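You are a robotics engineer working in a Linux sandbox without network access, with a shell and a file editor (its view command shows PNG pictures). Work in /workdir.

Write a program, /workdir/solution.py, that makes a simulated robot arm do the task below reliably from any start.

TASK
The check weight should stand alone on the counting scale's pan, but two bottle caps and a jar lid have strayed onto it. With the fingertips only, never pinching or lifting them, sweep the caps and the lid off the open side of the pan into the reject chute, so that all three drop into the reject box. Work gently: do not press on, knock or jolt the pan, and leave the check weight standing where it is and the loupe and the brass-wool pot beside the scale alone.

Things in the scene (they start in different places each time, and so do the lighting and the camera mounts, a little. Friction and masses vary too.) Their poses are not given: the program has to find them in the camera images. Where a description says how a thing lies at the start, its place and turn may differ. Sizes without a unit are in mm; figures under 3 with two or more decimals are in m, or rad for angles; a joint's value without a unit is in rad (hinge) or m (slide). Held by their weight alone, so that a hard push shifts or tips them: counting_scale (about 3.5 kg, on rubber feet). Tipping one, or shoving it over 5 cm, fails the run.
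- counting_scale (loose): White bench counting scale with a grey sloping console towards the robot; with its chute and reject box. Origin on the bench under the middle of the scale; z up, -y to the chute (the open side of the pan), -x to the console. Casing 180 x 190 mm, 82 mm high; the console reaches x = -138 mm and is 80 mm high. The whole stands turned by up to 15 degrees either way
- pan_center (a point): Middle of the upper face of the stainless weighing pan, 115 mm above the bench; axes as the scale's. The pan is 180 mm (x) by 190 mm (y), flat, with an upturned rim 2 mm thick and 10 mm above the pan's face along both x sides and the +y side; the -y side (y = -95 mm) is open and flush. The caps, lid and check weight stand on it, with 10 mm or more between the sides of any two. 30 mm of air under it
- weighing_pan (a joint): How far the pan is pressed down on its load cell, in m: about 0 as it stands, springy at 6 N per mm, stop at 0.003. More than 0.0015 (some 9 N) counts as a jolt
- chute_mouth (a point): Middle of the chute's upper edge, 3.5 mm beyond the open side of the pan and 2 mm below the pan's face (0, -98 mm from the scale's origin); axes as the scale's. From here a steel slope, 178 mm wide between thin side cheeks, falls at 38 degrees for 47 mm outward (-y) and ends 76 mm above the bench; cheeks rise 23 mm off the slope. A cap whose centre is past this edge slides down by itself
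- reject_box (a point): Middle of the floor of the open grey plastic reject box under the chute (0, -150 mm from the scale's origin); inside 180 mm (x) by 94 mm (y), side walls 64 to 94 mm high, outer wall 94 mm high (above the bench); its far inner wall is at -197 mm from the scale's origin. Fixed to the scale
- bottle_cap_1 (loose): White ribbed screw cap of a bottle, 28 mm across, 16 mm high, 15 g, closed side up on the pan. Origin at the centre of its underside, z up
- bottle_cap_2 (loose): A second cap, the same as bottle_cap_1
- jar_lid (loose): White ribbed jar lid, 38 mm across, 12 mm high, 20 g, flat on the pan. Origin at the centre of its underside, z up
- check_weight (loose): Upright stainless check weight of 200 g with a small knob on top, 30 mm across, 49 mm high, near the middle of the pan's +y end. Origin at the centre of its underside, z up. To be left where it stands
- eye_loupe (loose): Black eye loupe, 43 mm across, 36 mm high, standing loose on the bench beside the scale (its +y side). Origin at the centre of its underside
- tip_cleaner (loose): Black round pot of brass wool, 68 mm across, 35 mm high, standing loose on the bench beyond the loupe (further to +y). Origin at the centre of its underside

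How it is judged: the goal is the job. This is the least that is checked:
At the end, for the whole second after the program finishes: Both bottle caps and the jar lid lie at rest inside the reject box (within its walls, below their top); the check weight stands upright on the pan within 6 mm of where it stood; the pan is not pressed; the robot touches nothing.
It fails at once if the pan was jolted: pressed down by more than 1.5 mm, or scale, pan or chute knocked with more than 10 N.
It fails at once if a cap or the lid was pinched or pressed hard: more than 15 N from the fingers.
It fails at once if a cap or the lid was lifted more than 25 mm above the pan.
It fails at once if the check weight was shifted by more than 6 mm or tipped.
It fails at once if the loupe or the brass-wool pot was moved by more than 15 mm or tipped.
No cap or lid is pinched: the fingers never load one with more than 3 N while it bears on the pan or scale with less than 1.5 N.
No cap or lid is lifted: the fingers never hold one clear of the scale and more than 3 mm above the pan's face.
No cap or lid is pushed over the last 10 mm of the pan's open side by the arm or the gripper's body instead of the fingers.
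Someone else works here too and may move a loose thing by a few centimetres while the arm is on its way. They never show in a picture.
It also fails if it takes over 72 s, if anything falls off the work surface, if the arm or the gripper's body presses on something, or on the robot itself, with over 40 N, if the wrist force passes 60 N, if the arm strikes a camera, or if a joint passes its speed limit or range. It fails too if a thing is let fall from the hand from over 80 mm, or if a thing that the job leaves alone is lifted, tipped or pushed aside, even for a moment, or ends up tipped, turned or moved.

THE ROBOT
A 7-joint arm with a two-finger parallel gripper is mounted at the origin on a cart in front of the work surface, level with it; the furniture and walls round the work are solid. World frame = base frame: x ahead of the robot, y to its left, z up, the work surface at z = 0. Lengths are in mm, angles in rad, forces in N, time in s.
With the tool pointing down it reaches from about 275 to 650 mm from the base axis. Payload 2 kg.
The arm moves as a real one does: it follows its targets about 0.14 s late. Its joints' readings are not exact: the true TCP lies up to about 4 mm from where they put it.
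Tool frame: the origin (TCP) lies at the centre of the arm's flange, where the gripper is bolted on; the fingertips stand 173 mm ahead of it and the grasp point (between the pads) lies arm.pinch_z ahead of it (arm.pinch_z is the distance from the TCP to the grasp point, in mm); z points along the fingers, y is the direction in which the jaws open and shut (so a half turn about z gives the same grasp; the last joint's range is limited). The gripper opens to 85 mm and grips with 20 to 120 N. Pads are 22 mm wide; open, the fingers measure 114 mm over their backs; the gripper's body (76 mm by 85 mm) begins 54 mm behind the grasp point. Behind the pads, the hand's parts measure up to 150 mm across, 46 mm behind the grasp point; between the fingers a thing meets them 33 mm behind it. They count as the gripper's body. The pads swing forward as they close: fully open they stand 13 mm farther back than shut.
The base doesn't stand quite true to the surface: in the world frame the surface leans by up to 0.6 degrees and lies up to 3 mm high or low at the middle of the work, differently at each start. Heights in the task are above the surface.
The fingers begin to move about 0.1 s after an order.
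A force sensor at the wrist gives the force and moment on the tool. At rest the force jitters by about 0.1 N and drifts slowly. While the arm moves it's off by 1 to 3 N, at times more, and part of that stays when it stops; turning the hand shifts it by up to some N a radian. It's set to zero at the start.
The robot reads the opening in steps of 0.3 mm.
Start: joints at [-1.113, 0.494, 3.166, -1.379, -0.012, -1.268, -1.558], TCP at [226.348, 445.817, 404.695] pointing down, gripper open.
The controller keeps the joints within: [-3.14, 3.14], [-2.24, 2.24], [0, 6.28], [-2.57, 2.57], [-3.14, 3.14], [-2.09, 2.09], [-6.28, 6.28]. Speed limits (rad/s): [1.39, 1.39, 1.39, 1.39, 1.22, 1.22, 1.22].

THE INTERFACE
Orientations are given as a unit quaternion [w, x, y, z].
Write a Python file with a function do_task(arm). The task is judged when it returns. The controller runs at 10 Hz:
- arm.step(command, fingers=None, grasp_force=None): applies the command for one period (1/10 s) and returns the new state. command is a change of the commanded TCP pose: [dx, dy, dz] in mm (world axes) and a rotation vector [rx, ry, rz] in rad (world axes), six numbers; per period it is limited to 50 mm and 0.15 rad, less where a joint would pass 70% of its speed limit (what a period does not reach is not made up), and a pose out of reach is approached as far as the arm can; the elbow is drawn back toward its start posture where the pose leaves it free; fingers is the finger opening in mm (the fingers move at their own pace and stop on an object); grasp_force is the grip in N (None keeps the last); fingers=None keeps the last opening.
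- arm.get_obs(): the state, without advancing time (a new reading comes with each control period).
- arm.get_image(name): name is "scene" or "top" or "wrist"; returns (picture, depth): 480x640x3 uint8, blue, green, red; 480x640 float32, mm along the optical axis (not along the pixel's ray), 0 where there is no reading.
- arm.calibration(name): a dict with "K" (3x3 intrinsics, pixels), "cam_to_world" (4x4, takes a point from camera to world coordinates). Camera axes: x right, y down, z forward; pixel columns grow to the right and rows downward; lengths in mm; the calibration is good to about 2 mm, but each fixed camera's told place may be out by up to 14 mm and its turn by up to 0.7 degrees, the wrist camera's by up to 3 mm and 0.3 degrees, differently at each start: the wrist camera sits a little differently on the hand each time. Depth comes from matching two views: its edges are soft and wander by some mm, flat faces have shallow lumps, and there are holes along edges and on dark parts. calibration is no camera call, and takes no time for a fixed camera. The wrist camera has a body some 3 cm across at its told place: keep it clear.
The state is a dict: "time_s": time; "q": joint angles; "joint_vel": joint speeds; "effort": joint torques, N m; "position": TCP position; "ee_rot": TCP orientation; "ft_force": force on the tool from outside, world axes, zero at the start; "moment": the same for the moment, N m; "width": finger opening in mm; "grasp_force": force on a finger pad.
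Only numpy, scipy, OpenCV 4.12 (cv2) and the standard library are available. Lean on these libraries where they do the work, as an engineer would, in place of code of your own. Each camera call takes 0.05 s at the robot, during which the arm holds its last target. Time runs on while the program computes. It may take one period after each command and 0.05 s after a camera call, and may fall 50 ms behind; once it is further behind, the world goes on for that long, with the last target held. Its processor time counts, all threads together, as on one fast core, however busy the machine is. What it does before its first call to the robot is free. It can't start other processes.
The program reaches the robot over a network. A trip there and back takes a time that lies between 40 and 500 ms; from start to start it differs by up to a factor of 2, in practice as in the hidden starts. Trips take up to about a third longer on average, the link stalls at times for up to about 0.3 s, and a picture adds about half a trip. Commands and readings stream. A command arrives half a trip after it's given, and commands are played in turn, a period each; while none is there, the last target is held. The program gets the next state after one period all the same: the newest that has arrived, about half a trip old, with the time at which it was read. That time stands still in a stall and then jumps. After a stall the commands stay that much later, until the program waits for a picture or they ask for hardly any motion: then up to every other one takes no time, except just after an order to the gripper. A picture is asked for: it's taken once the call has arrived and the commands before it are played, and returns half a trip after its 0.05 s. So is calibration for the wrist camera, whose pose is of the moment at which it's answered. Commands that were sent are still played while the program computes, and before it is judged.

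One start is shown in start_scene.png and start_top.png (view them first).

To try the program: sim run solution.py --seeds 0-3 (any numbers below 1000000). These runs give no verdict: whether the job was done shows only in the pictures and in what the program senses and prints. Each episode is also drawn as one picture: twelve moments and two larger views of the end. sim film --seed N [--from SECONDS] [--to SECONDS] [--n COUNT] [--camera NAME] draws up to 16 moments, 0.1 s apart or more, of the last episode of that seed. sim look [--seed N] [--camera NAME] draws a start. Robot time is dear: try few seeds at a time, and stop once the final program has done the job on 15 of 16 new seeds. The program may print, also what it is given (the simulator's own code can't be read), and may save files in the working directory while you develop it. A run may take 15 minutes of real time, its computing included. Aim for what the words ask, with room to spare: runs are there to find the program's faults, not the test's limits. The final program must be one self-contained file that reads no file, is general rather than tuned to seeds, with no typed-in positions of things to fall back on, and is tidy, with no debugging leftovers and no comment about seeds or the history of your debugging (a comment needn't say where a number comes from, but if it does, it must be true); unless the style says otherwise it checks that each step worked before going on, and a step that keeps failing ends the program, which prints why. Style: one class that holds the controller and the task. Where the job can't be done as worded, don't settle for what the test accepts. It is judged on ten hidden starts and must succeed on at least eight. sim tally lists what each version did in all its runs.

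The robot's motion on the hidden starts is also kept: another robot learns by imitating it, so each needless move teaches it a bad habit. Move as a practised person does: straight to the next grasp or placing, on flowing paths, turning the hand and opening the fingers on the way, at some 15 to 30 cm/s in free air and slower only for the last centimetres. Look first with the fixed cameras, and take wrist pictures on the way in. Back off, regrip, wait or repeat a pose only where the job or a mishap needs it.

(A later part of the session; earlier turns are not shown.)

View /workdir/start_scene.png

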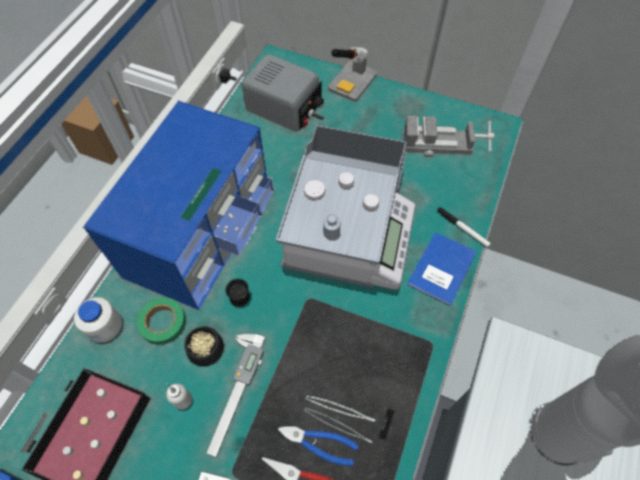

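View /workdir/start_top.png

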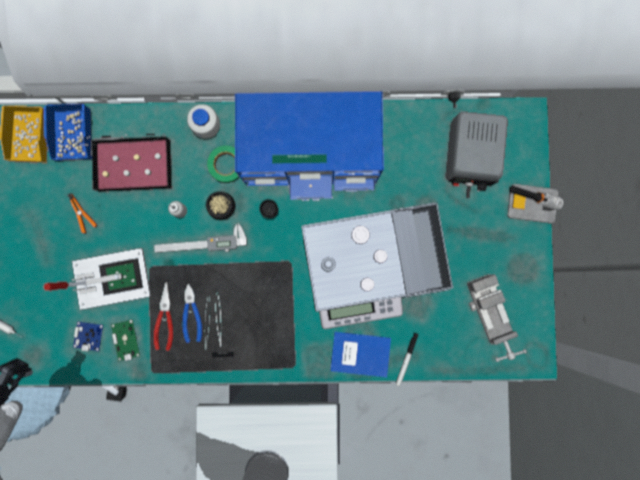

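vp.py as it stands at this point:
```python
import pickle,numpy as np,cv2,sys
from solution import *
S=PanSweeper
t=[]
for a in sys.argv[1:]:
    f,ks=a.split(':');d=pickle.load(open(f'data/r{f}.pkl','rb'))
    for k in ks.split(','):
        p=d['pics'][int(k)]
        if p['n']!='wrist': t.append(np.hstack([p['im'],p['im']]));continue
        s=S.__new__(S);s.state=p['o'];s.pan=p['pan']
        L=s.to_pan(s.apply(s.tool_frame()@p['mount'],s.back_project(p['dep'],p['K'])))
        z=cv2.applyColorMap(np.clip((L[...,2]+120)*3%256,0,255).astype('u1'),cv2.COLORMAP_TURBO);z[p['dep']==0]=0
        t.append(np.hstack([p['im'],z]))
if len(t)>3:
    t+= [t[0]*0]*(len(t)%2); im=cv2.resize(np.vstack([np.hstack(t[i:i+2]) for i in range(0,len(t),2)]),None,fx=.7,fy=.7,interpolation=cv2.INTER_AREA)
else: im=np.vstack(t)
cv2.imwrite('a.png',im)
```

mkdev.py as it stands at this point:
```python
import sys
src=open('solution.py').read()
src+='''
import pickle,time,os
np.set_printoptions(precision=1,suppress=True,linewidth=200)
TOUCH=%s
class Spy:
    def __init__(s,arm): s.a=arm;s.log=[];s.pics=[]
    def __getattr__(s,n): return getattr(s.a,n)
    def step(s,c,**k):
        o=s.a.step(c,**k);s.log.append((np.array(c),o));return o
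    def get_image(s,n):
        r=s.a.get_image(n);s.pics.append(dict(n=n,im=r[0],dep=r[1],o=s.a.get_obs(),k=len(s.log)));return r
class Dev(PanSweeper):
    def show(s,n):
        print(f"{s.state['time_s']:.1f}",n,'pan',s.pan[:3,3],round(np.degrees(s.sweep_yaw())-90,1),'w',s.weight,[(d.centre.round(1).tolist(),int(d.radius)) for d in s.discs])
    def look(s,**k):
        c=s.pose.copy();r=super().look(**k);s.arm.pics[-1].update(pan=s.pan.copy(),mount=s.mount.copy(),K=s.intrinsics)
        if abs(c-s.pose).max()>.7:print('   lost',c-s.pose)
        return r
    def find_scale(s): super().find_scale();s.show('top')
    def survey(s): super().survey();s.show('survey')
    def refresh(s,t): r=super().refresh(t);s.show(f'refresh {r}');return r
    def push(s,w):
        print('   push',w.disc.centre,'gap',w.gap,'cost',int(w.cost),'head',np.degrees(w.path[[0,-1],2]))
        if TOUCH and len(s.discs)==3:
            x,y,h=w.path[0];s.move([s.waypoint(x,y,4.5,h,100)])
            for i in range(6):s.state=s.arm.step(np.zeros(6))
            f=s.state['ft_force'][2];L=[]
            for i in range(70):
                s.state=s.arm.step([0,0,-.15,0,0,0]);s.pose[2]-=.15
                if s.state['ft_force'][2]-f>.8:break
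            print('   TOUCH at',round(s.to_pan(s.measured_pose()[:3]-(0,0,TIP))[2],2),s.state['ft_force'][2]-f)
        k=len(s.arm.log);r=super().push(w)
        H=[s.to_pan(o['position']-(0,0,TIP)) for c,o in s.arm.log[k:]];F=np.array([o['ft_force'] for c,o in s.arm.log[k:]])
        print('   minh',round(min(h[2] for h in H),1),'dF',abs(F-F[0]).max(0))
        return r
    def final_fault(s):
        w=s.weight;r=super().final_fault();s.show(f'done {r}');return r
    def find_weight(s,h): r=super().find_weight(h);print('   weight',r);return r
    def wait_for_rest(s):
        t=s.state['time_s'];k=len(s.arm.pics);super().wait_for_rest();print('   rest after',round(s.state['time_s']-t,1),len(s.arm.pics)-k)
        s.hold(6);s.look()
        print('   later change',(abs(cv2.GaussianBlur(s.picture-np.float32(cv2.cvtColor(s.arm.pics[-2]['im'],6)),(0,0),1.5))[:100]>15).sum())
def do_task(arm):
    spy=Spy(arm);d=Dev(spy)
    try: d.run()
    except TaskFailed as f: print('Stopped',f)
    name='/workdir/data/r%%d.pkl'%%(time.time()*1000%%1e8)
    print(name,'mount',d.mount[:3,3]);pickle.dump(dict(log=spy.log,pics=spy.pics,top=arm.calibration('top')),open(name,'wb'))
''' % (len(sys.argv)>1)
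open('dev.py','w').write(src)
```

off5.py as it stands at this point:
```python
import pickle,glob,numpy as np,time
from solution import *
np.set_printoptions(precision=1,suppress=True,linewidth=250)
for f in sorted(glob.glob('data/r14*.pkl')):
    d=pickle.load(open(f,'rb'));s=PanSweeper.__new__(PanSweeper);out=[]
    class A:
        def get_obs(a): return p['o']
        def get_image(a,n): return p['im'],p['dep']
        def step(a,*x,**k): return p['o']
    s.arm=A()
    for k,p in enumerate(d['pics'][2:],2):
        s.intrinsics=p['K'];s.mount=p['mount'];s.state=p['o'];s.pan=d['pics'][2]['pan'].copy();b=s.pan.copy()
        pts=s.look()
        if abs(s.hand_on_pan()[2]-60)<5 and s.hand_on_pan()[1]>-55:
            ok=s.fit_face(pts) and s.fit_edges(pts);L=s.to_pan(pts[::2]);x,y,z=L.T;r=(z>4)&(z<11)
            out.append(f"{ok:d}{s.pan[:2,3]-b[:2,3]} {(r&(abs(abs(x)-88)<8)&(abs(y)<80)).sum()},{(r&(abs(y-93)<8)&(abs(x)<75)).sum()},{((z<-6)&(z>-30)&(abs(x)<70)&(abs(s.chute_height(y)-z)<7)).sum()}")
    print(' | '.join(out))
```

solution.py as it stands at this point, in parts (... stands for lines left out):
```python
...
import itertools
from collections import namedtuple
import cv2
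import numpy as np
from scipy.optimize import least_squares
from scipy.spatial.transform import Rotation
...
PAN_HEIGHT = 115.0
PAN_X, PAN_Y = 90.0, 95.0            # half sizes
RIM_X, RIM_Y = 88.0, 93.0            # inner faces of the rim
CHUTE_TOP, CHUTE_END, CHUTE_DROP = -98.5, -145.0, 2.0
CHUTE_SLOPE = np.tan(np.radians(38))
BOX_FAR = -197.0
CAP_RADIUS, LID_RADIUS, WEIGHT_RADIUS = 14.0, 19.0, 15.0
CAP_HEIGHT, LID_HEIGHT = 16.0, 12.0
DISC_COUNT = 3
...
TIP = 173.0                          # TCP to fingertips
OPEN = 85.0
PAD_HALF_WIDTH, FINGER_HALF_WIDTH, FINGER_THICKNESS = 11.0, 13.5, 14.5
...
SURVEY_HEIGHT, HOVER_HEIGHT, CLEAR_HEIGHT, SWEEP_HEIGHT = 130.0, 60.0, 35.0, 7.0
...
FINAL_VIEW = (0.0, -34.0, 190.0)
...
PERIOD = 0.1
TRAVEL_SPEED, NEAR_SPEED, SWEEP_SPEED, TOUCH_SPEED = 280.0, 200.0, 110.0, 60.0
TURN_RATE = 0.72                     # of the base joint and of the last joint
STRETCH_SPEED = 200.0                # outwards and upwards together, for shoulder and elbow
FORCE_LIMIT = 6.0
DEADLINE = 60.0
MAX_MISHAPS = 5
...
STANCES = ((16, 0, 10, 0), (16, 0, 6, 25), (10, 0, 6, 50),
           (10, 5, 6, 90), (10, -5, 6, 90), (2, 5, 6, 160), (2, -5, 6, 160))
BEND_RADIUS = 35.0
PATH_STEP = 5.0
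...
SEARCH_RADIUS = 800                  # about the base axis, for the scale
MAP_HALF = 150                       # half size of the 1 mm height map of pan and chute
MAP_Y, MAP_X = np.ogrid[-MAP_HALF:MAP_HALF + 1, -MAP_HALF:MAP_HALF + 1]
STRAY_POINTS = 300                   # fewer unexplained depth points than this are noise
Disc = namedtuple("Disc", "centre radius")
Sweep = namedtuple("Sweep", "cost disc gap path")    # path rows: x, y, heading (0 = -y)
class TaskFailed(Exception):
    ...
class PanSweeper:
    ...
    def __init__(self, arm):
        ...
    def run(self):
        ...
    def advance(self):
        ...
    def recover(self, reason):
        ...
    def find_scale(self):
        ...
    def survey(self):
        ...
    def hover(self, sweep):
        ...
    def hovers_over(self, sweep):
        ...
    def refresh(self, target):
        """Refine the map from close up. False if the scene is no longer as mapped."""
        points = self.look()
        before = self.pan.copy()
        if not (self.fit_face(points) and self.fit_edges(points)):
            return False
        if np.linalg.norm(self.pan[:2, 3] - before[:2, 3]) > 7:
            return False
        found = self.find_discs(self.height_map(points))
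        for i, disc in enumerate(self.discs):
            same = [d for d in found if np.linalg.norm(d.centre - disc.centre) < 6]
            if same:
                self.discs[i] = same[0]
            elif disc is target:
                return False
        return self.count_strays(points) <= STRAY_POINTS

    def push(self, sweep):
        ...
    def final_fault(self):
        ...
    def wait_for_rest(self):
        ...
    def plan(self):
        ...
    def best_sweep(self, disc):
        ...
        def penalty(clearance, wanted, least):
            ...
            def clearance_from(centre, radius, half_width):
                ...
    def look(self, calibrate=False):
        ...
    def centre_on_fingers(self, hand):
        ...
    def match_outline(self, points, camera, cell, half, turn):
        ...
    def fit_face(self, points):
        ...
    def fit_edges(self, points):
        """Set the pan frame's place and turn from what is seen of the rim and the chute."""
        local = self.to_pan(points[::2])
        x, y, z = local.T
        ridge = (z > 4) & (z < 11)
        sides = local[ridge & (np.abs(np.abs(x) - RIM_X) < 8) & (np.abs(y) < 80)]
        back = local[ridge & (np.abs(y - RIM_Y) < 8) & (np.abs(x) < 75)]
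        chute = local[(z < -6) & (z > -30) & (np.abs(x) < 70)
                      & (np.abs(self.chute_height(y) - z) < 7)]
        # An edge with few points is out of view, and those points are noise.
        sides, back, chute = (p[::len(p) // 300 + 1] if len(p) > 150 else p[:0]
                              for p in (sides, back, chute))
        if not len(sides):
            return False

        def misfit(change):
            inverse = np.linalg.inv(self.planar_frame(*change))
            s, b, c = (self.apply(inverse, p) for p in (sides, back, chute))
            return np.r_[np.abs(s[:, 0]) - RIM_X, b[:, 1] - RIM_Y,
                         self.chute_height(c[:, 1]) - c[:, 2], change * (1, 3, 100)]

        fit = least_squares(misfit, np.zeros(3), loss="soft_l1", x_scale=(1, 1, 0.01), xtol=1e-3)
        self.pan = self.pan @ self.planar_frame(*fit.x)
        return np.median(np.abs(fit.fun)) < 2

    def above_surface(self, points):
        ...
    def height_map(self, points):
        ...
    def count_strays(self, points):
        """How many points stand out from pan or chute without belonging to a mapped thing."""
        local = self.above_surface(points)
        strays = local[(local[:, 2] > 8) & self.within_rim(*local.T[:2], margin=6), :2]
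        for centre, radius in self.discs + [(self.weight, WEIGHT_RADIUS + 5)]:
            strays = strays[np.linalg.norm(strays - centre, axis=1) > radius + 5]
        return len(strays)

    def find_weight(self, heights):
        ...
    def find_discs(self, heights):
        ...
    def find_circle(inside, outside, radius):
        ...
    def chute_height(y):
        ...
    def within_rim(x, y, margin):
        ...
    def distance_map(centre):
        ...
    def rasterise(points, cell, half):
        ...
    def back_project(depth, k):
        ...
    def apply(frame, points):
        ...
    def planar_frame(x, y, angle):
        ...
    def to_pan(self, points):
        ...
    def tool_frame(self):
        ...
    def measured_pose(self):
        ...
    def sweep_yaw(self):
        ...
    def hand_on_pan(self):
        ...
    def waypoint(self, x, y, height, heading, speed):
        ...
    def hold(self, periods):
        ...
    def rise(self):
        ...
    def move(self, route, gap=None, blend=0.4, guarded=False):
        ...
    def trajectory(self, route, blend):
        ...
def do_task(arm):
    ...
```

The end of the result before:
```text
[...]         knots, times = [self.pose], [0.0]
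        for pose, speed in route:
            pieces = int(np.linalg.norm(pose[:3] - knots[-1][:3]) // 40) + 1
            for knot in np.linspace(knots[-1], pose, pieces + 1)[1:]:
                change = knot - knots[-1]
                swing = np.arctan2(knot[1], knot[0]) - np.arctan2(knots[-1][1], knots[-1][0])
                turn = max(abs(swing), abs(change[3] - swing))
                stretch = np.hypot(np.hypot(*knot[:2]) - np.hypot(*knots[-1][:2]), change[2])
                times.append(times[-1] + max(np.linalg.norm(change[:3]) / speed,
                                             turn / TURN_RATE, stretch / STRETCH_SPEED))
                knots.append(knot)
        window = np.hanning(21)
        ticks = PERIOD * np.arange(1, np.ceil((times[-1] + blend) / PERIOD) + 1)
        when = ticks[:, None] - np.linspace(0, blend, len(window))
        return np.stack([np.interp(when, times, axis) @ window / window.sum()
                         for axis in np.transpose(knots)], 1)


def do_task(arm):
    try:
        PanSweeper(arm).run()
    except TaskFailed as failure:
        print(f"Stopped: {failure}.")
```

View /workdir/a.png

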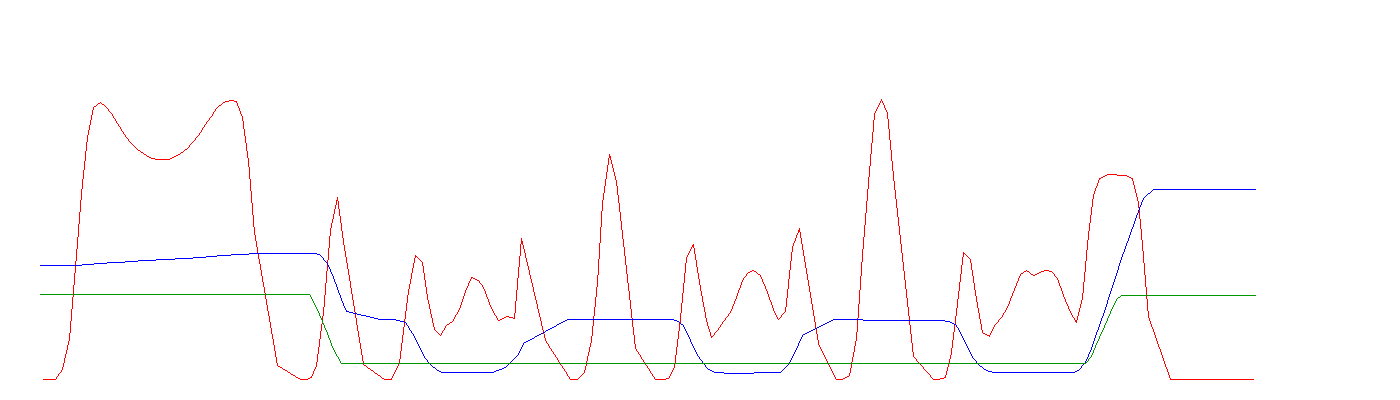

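```bash
cd /workdir; python3 - <<'E'
import pickle,glob,numpy as np
from solution import *
for f in sorted(glob.glob('data/r144*.pkl')):
    d=pickle.load(open(f,'rb'));s=PanSweeper.__new__(PanSweeper)
    class A:
        def get_obs(a): return p['o']
        def get_image(a,n): return p['im'],p['dep']
        def step(a,*x,**k): return p['o']
    s.arm=A();o=[]
    for k in (1,-1,-2):
        p=d['pics'][k];s.intrinsics=p['K'];s.mount=p['mount'];s.state=p['o'];s.pan=d['pics'][-1]['pan'];h=s.height_map(s.look())
        c,fl=s.find_circle((h>26)&(h<60)&s.within_rim(MAP_X,MAP_Y,0),h<8,15);o.append((c[1].round(),round(float(fl),2)))
    print(o)
E
sim run solution.py --seeds 100-107 | grep -v drawn
```

```text
[(np.float64(54.0), 0.85), (np.float64(54.0), 0.8), (np.float64(54.0), 0.77)]
[(np.float64(57.0), 0.82), (np.float64(56.0), 0.71), (np.float64(56.0), 0.74)]
[(np.float64(56.0), 0.83), (np.float64(56.0), 0.74), (np.float64(56.0), 0.8)]
[(np.float64(52.0), 0.85), (np.float64(52.0), 0.77), (np.float64(52.0), 0.82)]
[(np.float64(54.0), 0.81), (np.float64(54.0), 0.79), (np.float64(54.0), 0.78)]
[(np.float64(56.0), 0.71), (np.float64(57.0), 0.76), (np.float64(57.0), 0.75)]
[(np.float64(61.0), 0.84), (np.float64(62.0), 0.72), (np.float64(63.0), 0.69)]
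seed 100: ran (19.59 s, 0.46 s of it while the program computed)
  peaks (forces smoothed over 0.04 s; joint_speed as a share of its limit): {'wrist_N': 1.49, 'joint_speed': 0.64}
  printed:
    Done: the check weight stands alone on the pan and the chute is empty.
seed 101: ran (27.57 s, 1.17 s of it while the program computed)
  peaks (forces smoothed over 0.04 s; joint_speed as a share of its limit): {'wrist_N': 2.19, 'joint_speed': 0.64}
  printed:
    Looking again: the pan is not as it was mapped.
    Looking again: the pan is not as it was mapped.
    Looking again: the pan is not as it was mapped.
    Looking again: the pan is not as it was mapped.
    Looking again: the pan is not as it was mapped.
    Stopped: the pan is not as it was mapped, after 5 recoveries.
seed 102: ran (21.66 s, 0.41 s of it while the program computed)
  peaks (forces smoothed over 0.04 s; joint_speed as a share of its limit): {'wrist_N': 1.47, 'joint_speed': 0.64}
  printed:
    Done: the check weight stands alone on the pan and the chute is empty.
seed 103: ran (22.01 s, 0.39 s of it while the program computed)
  peaks (forces smoothed over 0.04 s; joint_speed as a share of its limit): {'wrist_N': 1.77, 'joint_speed': 0.63}
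  printed:
    Done: the check weight stands alone on the pan and the chute is empty.
seed 104: ran (20.32 s, 0.42 s of it while the program computed)
  peaks (forces smoothed over 0.04 s; joint_speed as a share of its limit): {'wrist_N': 1.68, 'joint_speed': 0.64}
  printed:
    Done: the check weight stands alone on the pan and the chute is empty.
seed 105: ran (19.72 s, 0.42 s of it while the program computed)
  peaks (forces smoothed over 0.04 s; joint_speed as a share of its limit): {'wrist_N': 1.44, 'joint_speed': 0.64}
  printed:
    Done: the check weight stands alone on the pan and the chute is empty.
seed 106: ran (19.74 s, 0.38 s of it while the program computed)
  peaks (forces smoothed over 0.04 s; joint_speed as a share of its limit): {'wrist_N': 2.43, 'joint_speed': 0.69}
  printed:
    Done: the check weight stands alone on the pan and the chute is empty.
seed 107: ran (20.19 s, 0.38 s of it while the program computed)
  peaks (forces smoothed over 0.04 s; joint_speed as a share of its limit): {'wrist_N': 1.96, 'joint_speed': 0.63}
  printed:
    Done: the check weight stands alone on the pan and the chute is empty.
8 run
```

```bash
cd /workdir; python3 mkdev.py; sed -i 's/^    def refresh(s,t)/    def count_strays(s,p): r=super().count_strays(p);print("   strays",r);return r\n&/' dev.py; sim run dev.py --seeds 101; f=$(ls -t data/r*.pkl|head -1|tr -dc 0-9); echo $f; python3 vp.py $f:1,2,4
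```

View /workdir/a.png

```text
seed 101: ran (27.62 s, 1.18 s of it while the program computed)
  peaks (forces smoothed over 0.04 s; joint_speed as a share of its limit): {'wrist_N': 2.19, 'joint_speed': 0.64}
  printed:
    0.0 top pan [ 465.  -220.   121.3] 2.0 w None []
       weight [-1.  58.5]
    4.8 survey pan [ 464.2 -207.5  111.4] 3.3 w [-1.  58.5] [([-53.5, 21.5], 19), ([53.0, -23.5], 14), ([6.0, -53.5], 14)]
       strays 3
    6.3 refresh True pan [ 465.1 -208.1  112. ] 3.3 w [-1.  58.5] [([-53.5, 21.5], 19), ([52.2, -23.2], 14), ([5.5, -53.5], 14)]
       push [  5.5 -53.5] gap 16 cost 60 head [0. 0.]
       minh 7.0 dF [1.6 1.  1.4]
       strays 8
    10.5 refresh False pan [ 464.8 -201.5  112.1] 3.4 w [-1.  58.5] [([-53.5, 21.5], 19), ([52.2, -23.2], 14)]
    Looking again: the pan is not as it was mapped.
       weight [-1.  58.5]
    12.1 survey pan [ 464.5 -207.4  111.2] 3.4 w [-1.  58.5] [([-54.3, 21.3], 19), ([52.5, -23.5], 14)]
    13.6 refresh False pan [ 465.5 -201.8  112.3] 3.2 w [-1.  58.5] [([-54.3, 21.3], 19), ([52.5, -23.5], 14)]
    Looking again: the pan is not as it was mapped.
       weight [-1.5 58. ]
    15.2 survey pan [ 464.4 -207.2  111.2] 3.2 w [-1.5 58. ] [([-54.5, 20.5], 19), ([52.5, -23.5], 14)]
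    16.7 refresh False pan [ 465.5 -201.8  112.2] 3.3 w [-1.5 58. ] [([-54.5, 20.5], 19), ([52.5, -23.5], 14)]
    Looking again: the pan is not as it was mapped.
       weight [-1.5 58. ]
    18.4 survey pan [ 464.5 -207.2  111.2] 3.3 w [-1.5 58. ] [([-54.3, 20.7], 19), ([52.3, -23.7], 14)]
    19.9 refresh False pan [ 465.4 -201.6  112.3] 3.1 w [-1.5 58. ] [([-54.3, 20.7], 19), ([52.3, -23.7], 14)]
    Looking again: the pan is not as it was mapped.
       weight [-1.5 58.5]
    21.5 survey pan [ 464.4 -207.3  111.1] 3.2 w [-1.5 58.5] [([-54.3, 20.7], 19), ([52.5, -23.5], 14)]
    23.0 refresh False pan [ 465.5 -201.2  112.3] 3.1 w [-1.5 58.5] [([-54.3, 20.7], 19), ([52.5, -23.5], 14)]
    Looking again: the pan is not as it was mapped.
       weight [-1.  58.5]
    24.7 survey pan [ 464.2 -207.2  111.1] 3.3 w [-1.  58.5] [([-54.0, 20.5], 19), ([52.7, -23.7], 14)]
    26.1 refresh False pan [ 465.4 -201.4  112.3] 3.2 w [-1.  58.5] [([-54.0, 20.5], 19), ([52.7, -23.7], 14)]
    Stopped the pan is not as it was mapped, after 5 recoveries
    /workdir/data/r14615819.pkl mount [-57.2  11.4  19.2]
seed 101 drawn, picture: /workdir/pics/film_35_101.png
1 run
14615819
```

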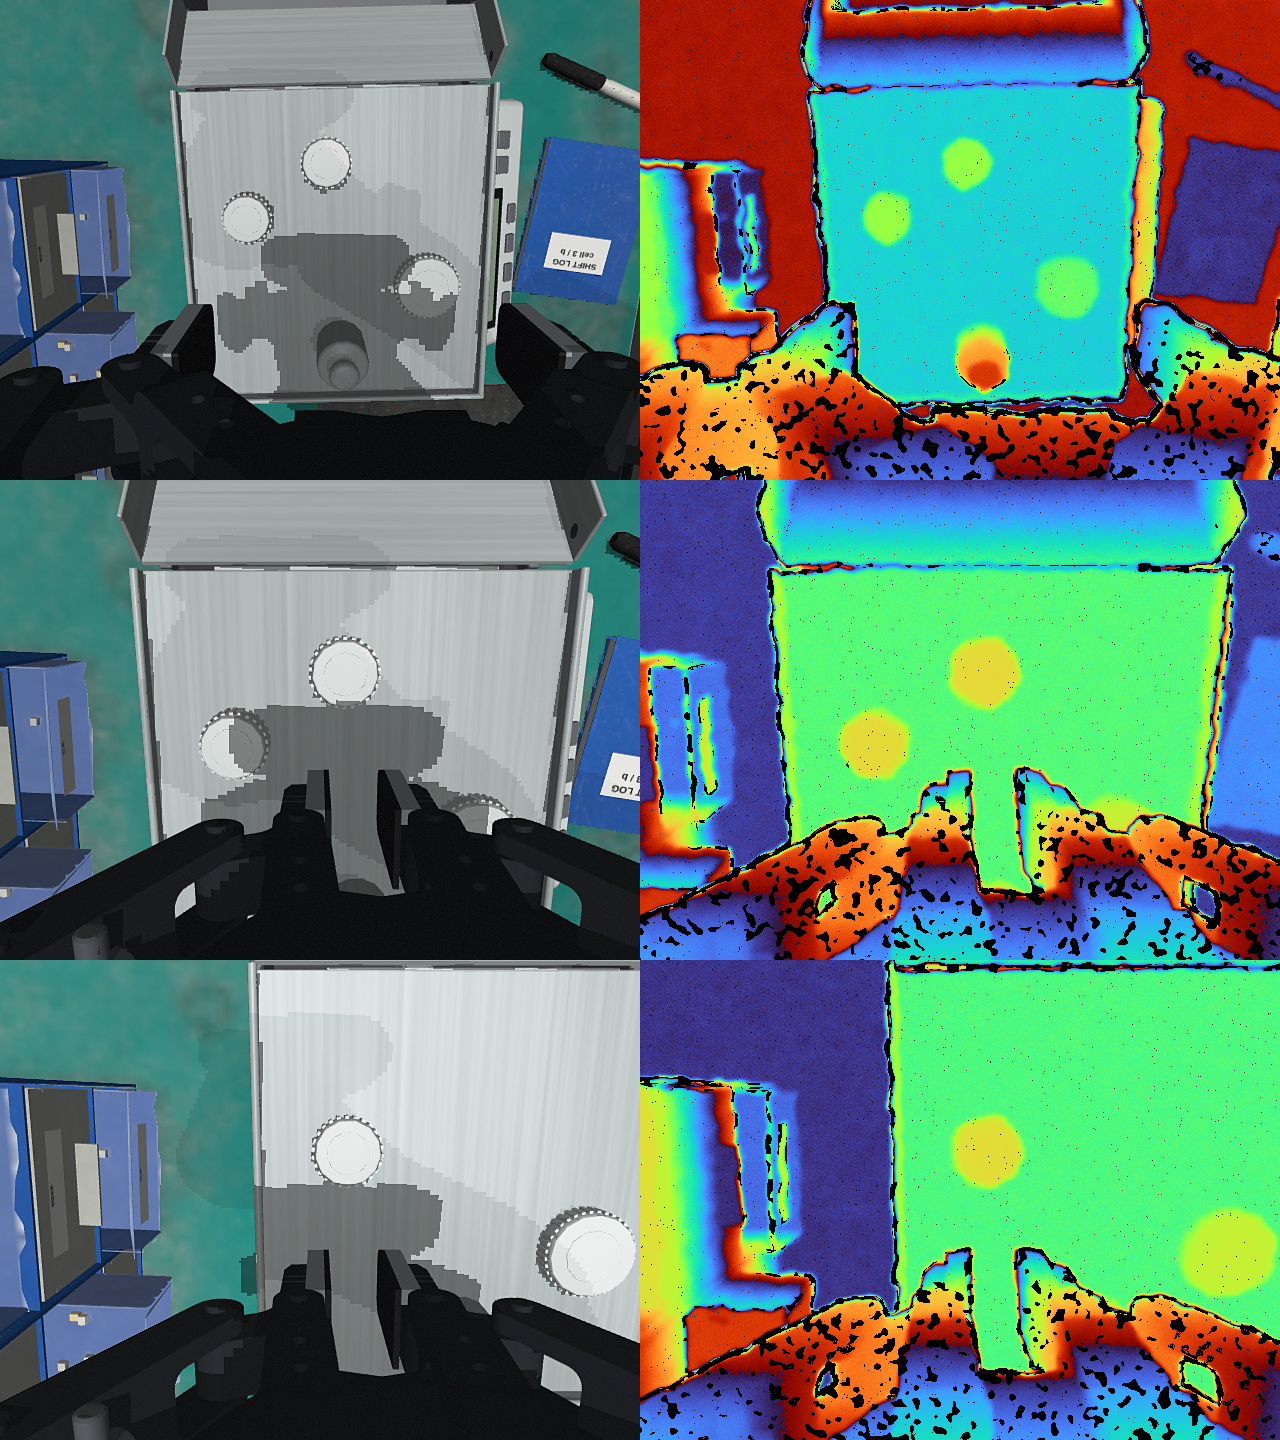

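```bash
cd /workdir; python3 - <<'E'
s=open('solution.py').read()
def rep(a,b):
    global s
    assert s.count(a)==1,a
    s=s.replace(a,b)
rep('''        before = self.pan.copy()
        if not (self.fit_face(points) and self.fit_edges(points)):
            return False
        if np.linalg.norm(self.pan[:2, 3] - before[:2, 3]) > 7:
            return False
''','''        if not self.fit_face(points):
            return False
''')
rep("d.centre - disc.centre) < 6]","d.centre - disc.centre) < 8]")
rep("chute = local[(z < -6) & (z > -30) & (np.abs(x) < 70)","chute = local[(y < CHUTE_TOP - 6) & (z < -6) & (z > -30) & (np.abs(x) < 70)")
rep("*local.T[:2], margin=6)","*local.T[:2], margin=8)")
open('solution.py','w').write(s)
E
cat > off6.py <<'E'
import pickle,glob,numpy as np
from solution import *
np.set_printoptions(precision=1,suppress=True,linewidth=250)
for f in sorted(glob.glob('data/r14*.pkl')):
    d=pickle.load(open(f,'rb'));out=[]
    class A:
        def get_obs(a): return p['o']
        def get_image(a,n): return p['im'],p['dep']
        def step(a,*x,**k): return p['o']
    p=d['pics'][1];s=PanSweeper(A());s.intrinsics=p['K'];s.mount=p['mount'].copy();s.pan=p['pan'].copy();s.move=lambda *a,**k:1
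    s.survey()
    for p in d['pics'][2:7]:
        s.state=p['o'];s.pose=s.measured_pose();h=s.hand_on_pan()
        if abs(h[2]-60)<5 and h[1]>-55:
            i=int(np.argmin([np.linalg.norm(x.centre-h[:2]) for x in s.discs]));t=s.discs[i];r=s.refresh(t)
            out.append(f"{r}{s.discs[i].centre-t.centre} {s.count_strays(s.look())}")
    print(f[-12:],' | '.join(out))
E
python3 off6.py; sim run solution.py --seeds 101 | grep -v drawn
```

```text
14071777.pkl 
14082658.pkl True[0.3 0.8] 71 | True[-0.3 -1.7] 31 | True[-0.2  1.5] 67
14082744.pkl True[-0.5 -0.5] 27 | True[-0.5  1.5] 34 | True[-0.2 -1.7] 38
14083459.pkl True[-0.5  0. ] 12 | True[0.3 0.9] 18 | True[ 0.5 -1.5] 44
14208979.pkl True[1.2 0.4] 28 | True[-0.5  0.2] 69 | True[-2.  1.] 22
14220065.pkl True[1. 1.] 75 | True[0.2 0.9] 54 | True[ 1.  -0.5] 40
14220578.pkl True[ 0.5 -0.5] 52 | True[-0.8  1. ] 50 | True[ 0.2 -1.6] 34
14221323.pkl True[-0.2  0.2] 16 | True[0.5 0. ] 32 | True[-0.8 -1.1] 82
14244320.pkl True[0.2 0.3] 5 | True[ 0.2 -0.7] 41 | True[0.2 1.6] 42
14247101.pkl True[0.5 0.1] 8 | True[-0.3  1.8] 33 | True[ 0.5 -1. ] 65
14252831.pkl True[0.3 0.2] 20 | True[-0.8  0.7] 35 | True[-0.4 -1.2] 9
14259322.pkl True[1.  0.5] 38 | True[-1.3 -0.3] 21 | True[0. 1.] 31
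14428350.pkl False[0. 0.] 97 | True[ 0.  -1.7] 16 | True[-1.2  1.5] 42
14429210.pkl True[-2.5 -1.5] 103 | True[ 2.2 -0.3] 19 | True[-2.7  2.3] 12
14433574.pkl True[-0.5 -0.5] 44 | True[ 0.5 -1. ] 8 | True[-1.5  2. ] 3
14478650.pkl True[0. 0.] 18 | True[-1.   1.5] 11 | True[ 0.2 -1.2] 21
14478842.pkl True[0.3 0.7] 18 | True[0.  1.2] 39 | True[ 0. -1.] 50
14481030.pkl True[0.8 0.2] 23 | True[0.6 0.6] 40 | True[ 0.  -1.5] 37
14482446.pkl True[ 0.3 -0.2] 21 | True[0.5 0.2] 18 | True[ 0.  -1.5] 28
14615819.pkl True[ 0.5 -1. ] 2 | True[-0.5 -0.5] 27 | True[ 0.3 -0.1] 45
seed 101: ran (21.18 s, 0.34 s of it while the program computed)
  peaks (forces smoothed over 0.04 s; joint_speed as a share of its limit): {'wrist_N': 2.19, 'joint_speed': 0.64}
  printed:
    Done: the check weight stands alone on the pan and the chute is empty.
1 run
```

```bash
cd /workdir; sim run solution.py --seeds 200-215 > final.txt; grep -v -e drawn -e printed: final.txt | sed 's/(forces smoothed.*limit)//'; python3 - <<'E'
import cv2,re,numpy as np
fs=re.findall(r'seed (\d+) drawn, picture: (\S+)',open('final.txt').read());T=[]
for s,f in fs:
    im=cv2.imread(f)[675:,130:470].copy();cv2.putText(im,s,(5,440),0,.8,(0,255,255),2);T.append(im)
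print(len(T));T+=[T[0]*0]*(-len(T)%6)
cv2.imwrite('a.png',np.vstack([np.hstack(T[i:i+6]) for i in range(0,len(T),6)]))
E
```

View /workdir/a.png

```text
seed 200: ran (19.83 s, 0.36 s of it while the program computed)
  peaks : {'wrist_N': 1.79, 'joint_speed': 0.64}
    Done: the check weight stands alone on the pan and the chute is empty.
seed 201: ran (20.8 s, 0.45 s of it while the program computed)
  peaks : {'wrist_N': 1.52, 'joint_speed': 0.63}
    Done: the check weight stands alone on the pan and the chute is empty.
seed 202: ran (20.01 s, 0.38 s of it while the program computed)
  peaks : {'wrist_N': 1.54, 'joint_speed': 0.63}
    Done: the check weight stands alone on the pan and the chute is empty.
seed 203: ran (21.83 s, 0.39 s of it while the program computed)
  peaks : {'wrist_N': 2.3, 'joint_speed': 0.64}
    Done: the check weight stands alone on the pan and the chute is empty.
seed 204: ran (20.12 s, 0.35 s of it while the program computed)
  peaks : {'wrist_N': 2.46, 'joint_speed': 0.64}
    Done: the check weight stands alone on the pan and the chute is empty.
seed 205: ran (20.61 s, 0.4 s of it while the program computed)
  peaks : {'wrist_N': 2.09, 'joint_speed': 0.64}
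    Done: the check weight stands alone on the pan and the chute is empty.
seed 206: ran (20.99 s, 0.44 s of it while the program computed)
  peaks : {'wrist_N': 1.54, 'joint_speed': 0.64}
    Done: the check weight stands alone on the pan and the chute is empty.
seed 207: ran (20.99 s, 0.42 s of it while the program computed)
  peaks : {'wrist_N': 2.33, 'joint_speed': 0.64}
    Done: the check weight stands alone on the pan and the chute is empty.
seed 208: ran (20.55 s, 0.42 s of it while the program computed)
  peaks : {'wrist_N': 1.53, 'joint_speed': 0.63}
    Done: the check weight stands alone on the pan and the chute is empty.
seed 209: ran (20.05 s, 0.38 s of it while the program computed)
  peaks : {'wrist_N': 1.49, 'joint_speed': 0.64}
    Done: the check weight stands alone on the pan and the chute is empty.
seed 210: ran (22.52 s, 0.48 s of it while the program computed)
  peaks : {'wrist_N': 1.45, 'joint_speed': 0.64}
    Done: the check weight stands alone on the pan and the chute is empty.
seed 211: ran (21.12 s, 0.37 s of it while the program computed)
  peaks : {'wrist_N': 1.83, 'joint_speed': 0.63}
    Done: the check weight stands alone on the pan and the chute is empty.
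seed 212: ran (21.42 s, 0.38 s of it while the program computed)
  peaks : {'wrist_N': 1.54, 'joint_speed': 0.64}
    Done: the check weight stands alone on the pan and the chute is empty.
seed 213: ran (21.17 s, 0.41 s of it while the program computed)
  peaks : {'wrist_N': 1.44, 'joint_speed': 0.65}
    Done: the check weight stands alone on the pan and the chute is empty.
seed 214: ran (20.67 s, 0.38 s of it while the program computed)
  peaks : {'wrist_N': 1.53, 'joint_speed': 0.63}
    Done: the check weight stands alone on the pan and the chute is empty.
seed 215: ran (20.14 s, 0.38 s of it while the program computed)
  peaks : {'wrist_N': 2.5, 'joint_speed': 0.62}
    Done: the check weight stands alone on the pan and the chute is empty.
16 run
16
```

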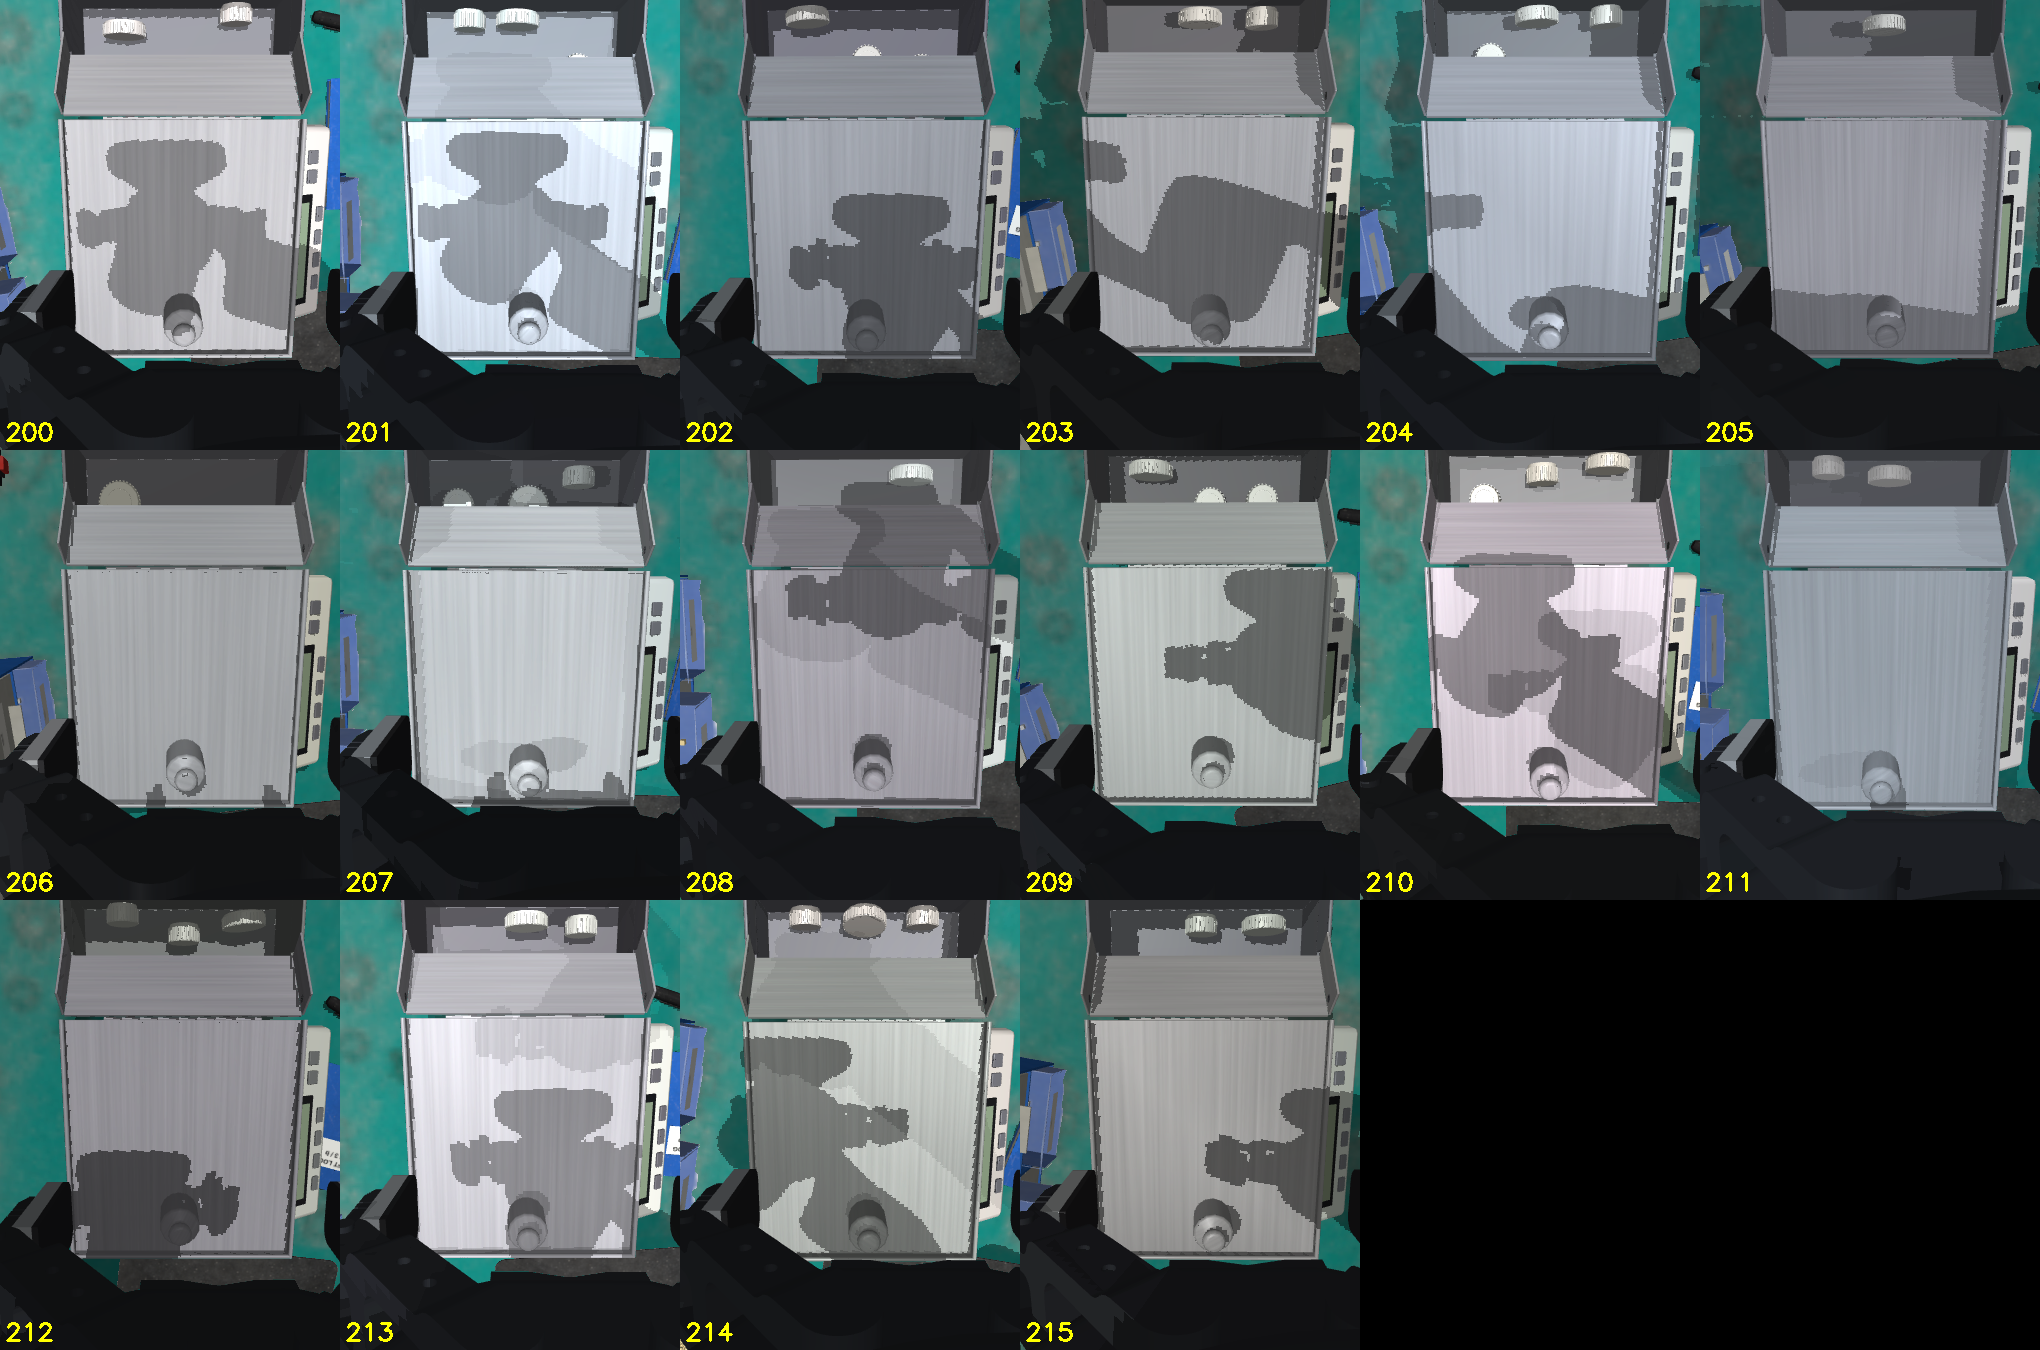

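```bash
cd /workdir; python3 - <<'E'
import cv2,re,numpy as np
fs=dict(re.findall(r'seed (\d+) drawn, picture: (\S+)',open('final.txt').read()));T=[]
for s in '200 203 205 206 208 211 213 215'.split():
    im=cv2.imread(fs[s]);a=cv2.resize(im[450:675,900:1200][15:165,75:255],(450,375),interpolation=cv2.INTER_CUBIC);b=cv2.resize(im[675:,600:][100:375,230:560],(450,375));T.append(np.hstack([a,b]))
cv2.imwrite('a.png',np.vstack([np.hstack(T[i:i+2]) for i in range(0,8,2)]))
E
sim tally; rm -rf __pycache__
```

View /workdir/a.png

```text
version 1, grab.py: 3 runs, on seeds 0-2; peak wrist force 0 N, highest fall 0 mm, largest shift of a thing to be left alone 0 mm
version 2, grab2.py: 4 runs, on seeds 3-6; peak wrist force 1 N, highest fall 0 mm, largest shift of a thing to be left alone 0 mm
version 3, dev.py: 4 runs, on seeds 0-3; peak wrist force 2 N, highest fall 34 mm, largest shift of a thing to be left alone 0 mm
version 4, dev.py: 8 runs, on seeds 2,4-10; peak wrist force 2 N, highest fall 38 mm, largest shift of a thing to be left alone 0 mm
version 5, fault.py: 3 runs, on seeds 11-13; peak wrist force 2 N, highest fall 38 mm, largest shift of a thing to be left alone 0 mm
version 6, dev.py: 4 runs, on seeds 14-17; peak wrist force 2 N, highest fall 32 mm, largest shift of a thing to be left alone 0 mm
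version 7, solution.py: 8 runs, on seeds 100-107; peak wrist force 2 N, highest fall 38 mm, largest shift of a thing to be left alone 0 mm
version 8, dev.py: 1 runs, on seeds 101; peak wrist force 2 N, highest fall 31 mm, largest shift of a thing to be left alone 0 mm
version 9, solution.py as it stands: 17 runs, on seeds 101,200-215; peak wrist force 2 N, highest fall 33 mm, largest shift of a thing to be left alone 0 mm
```

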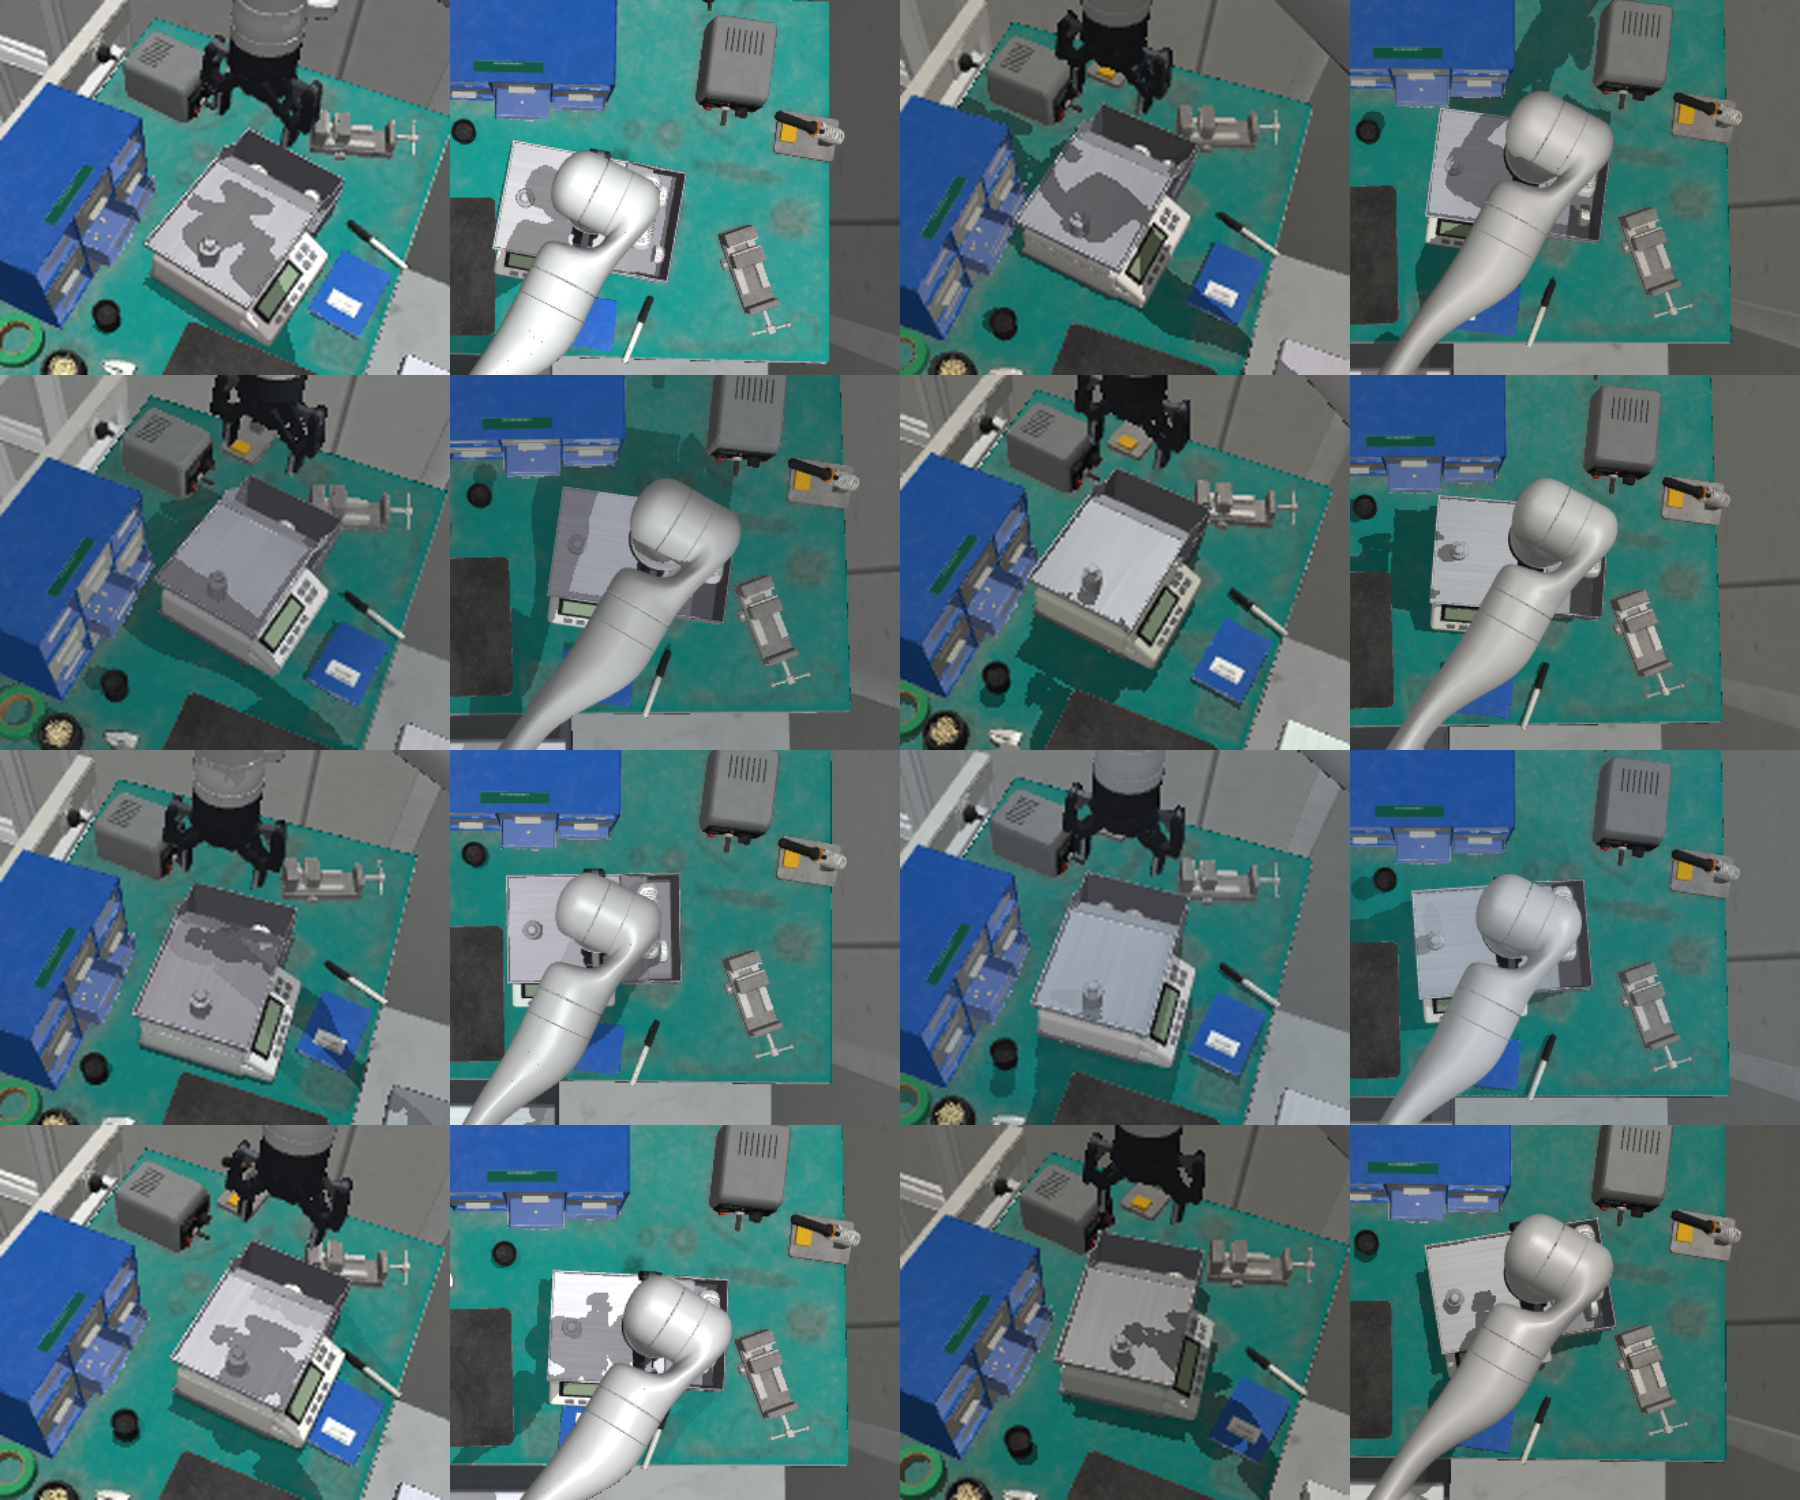

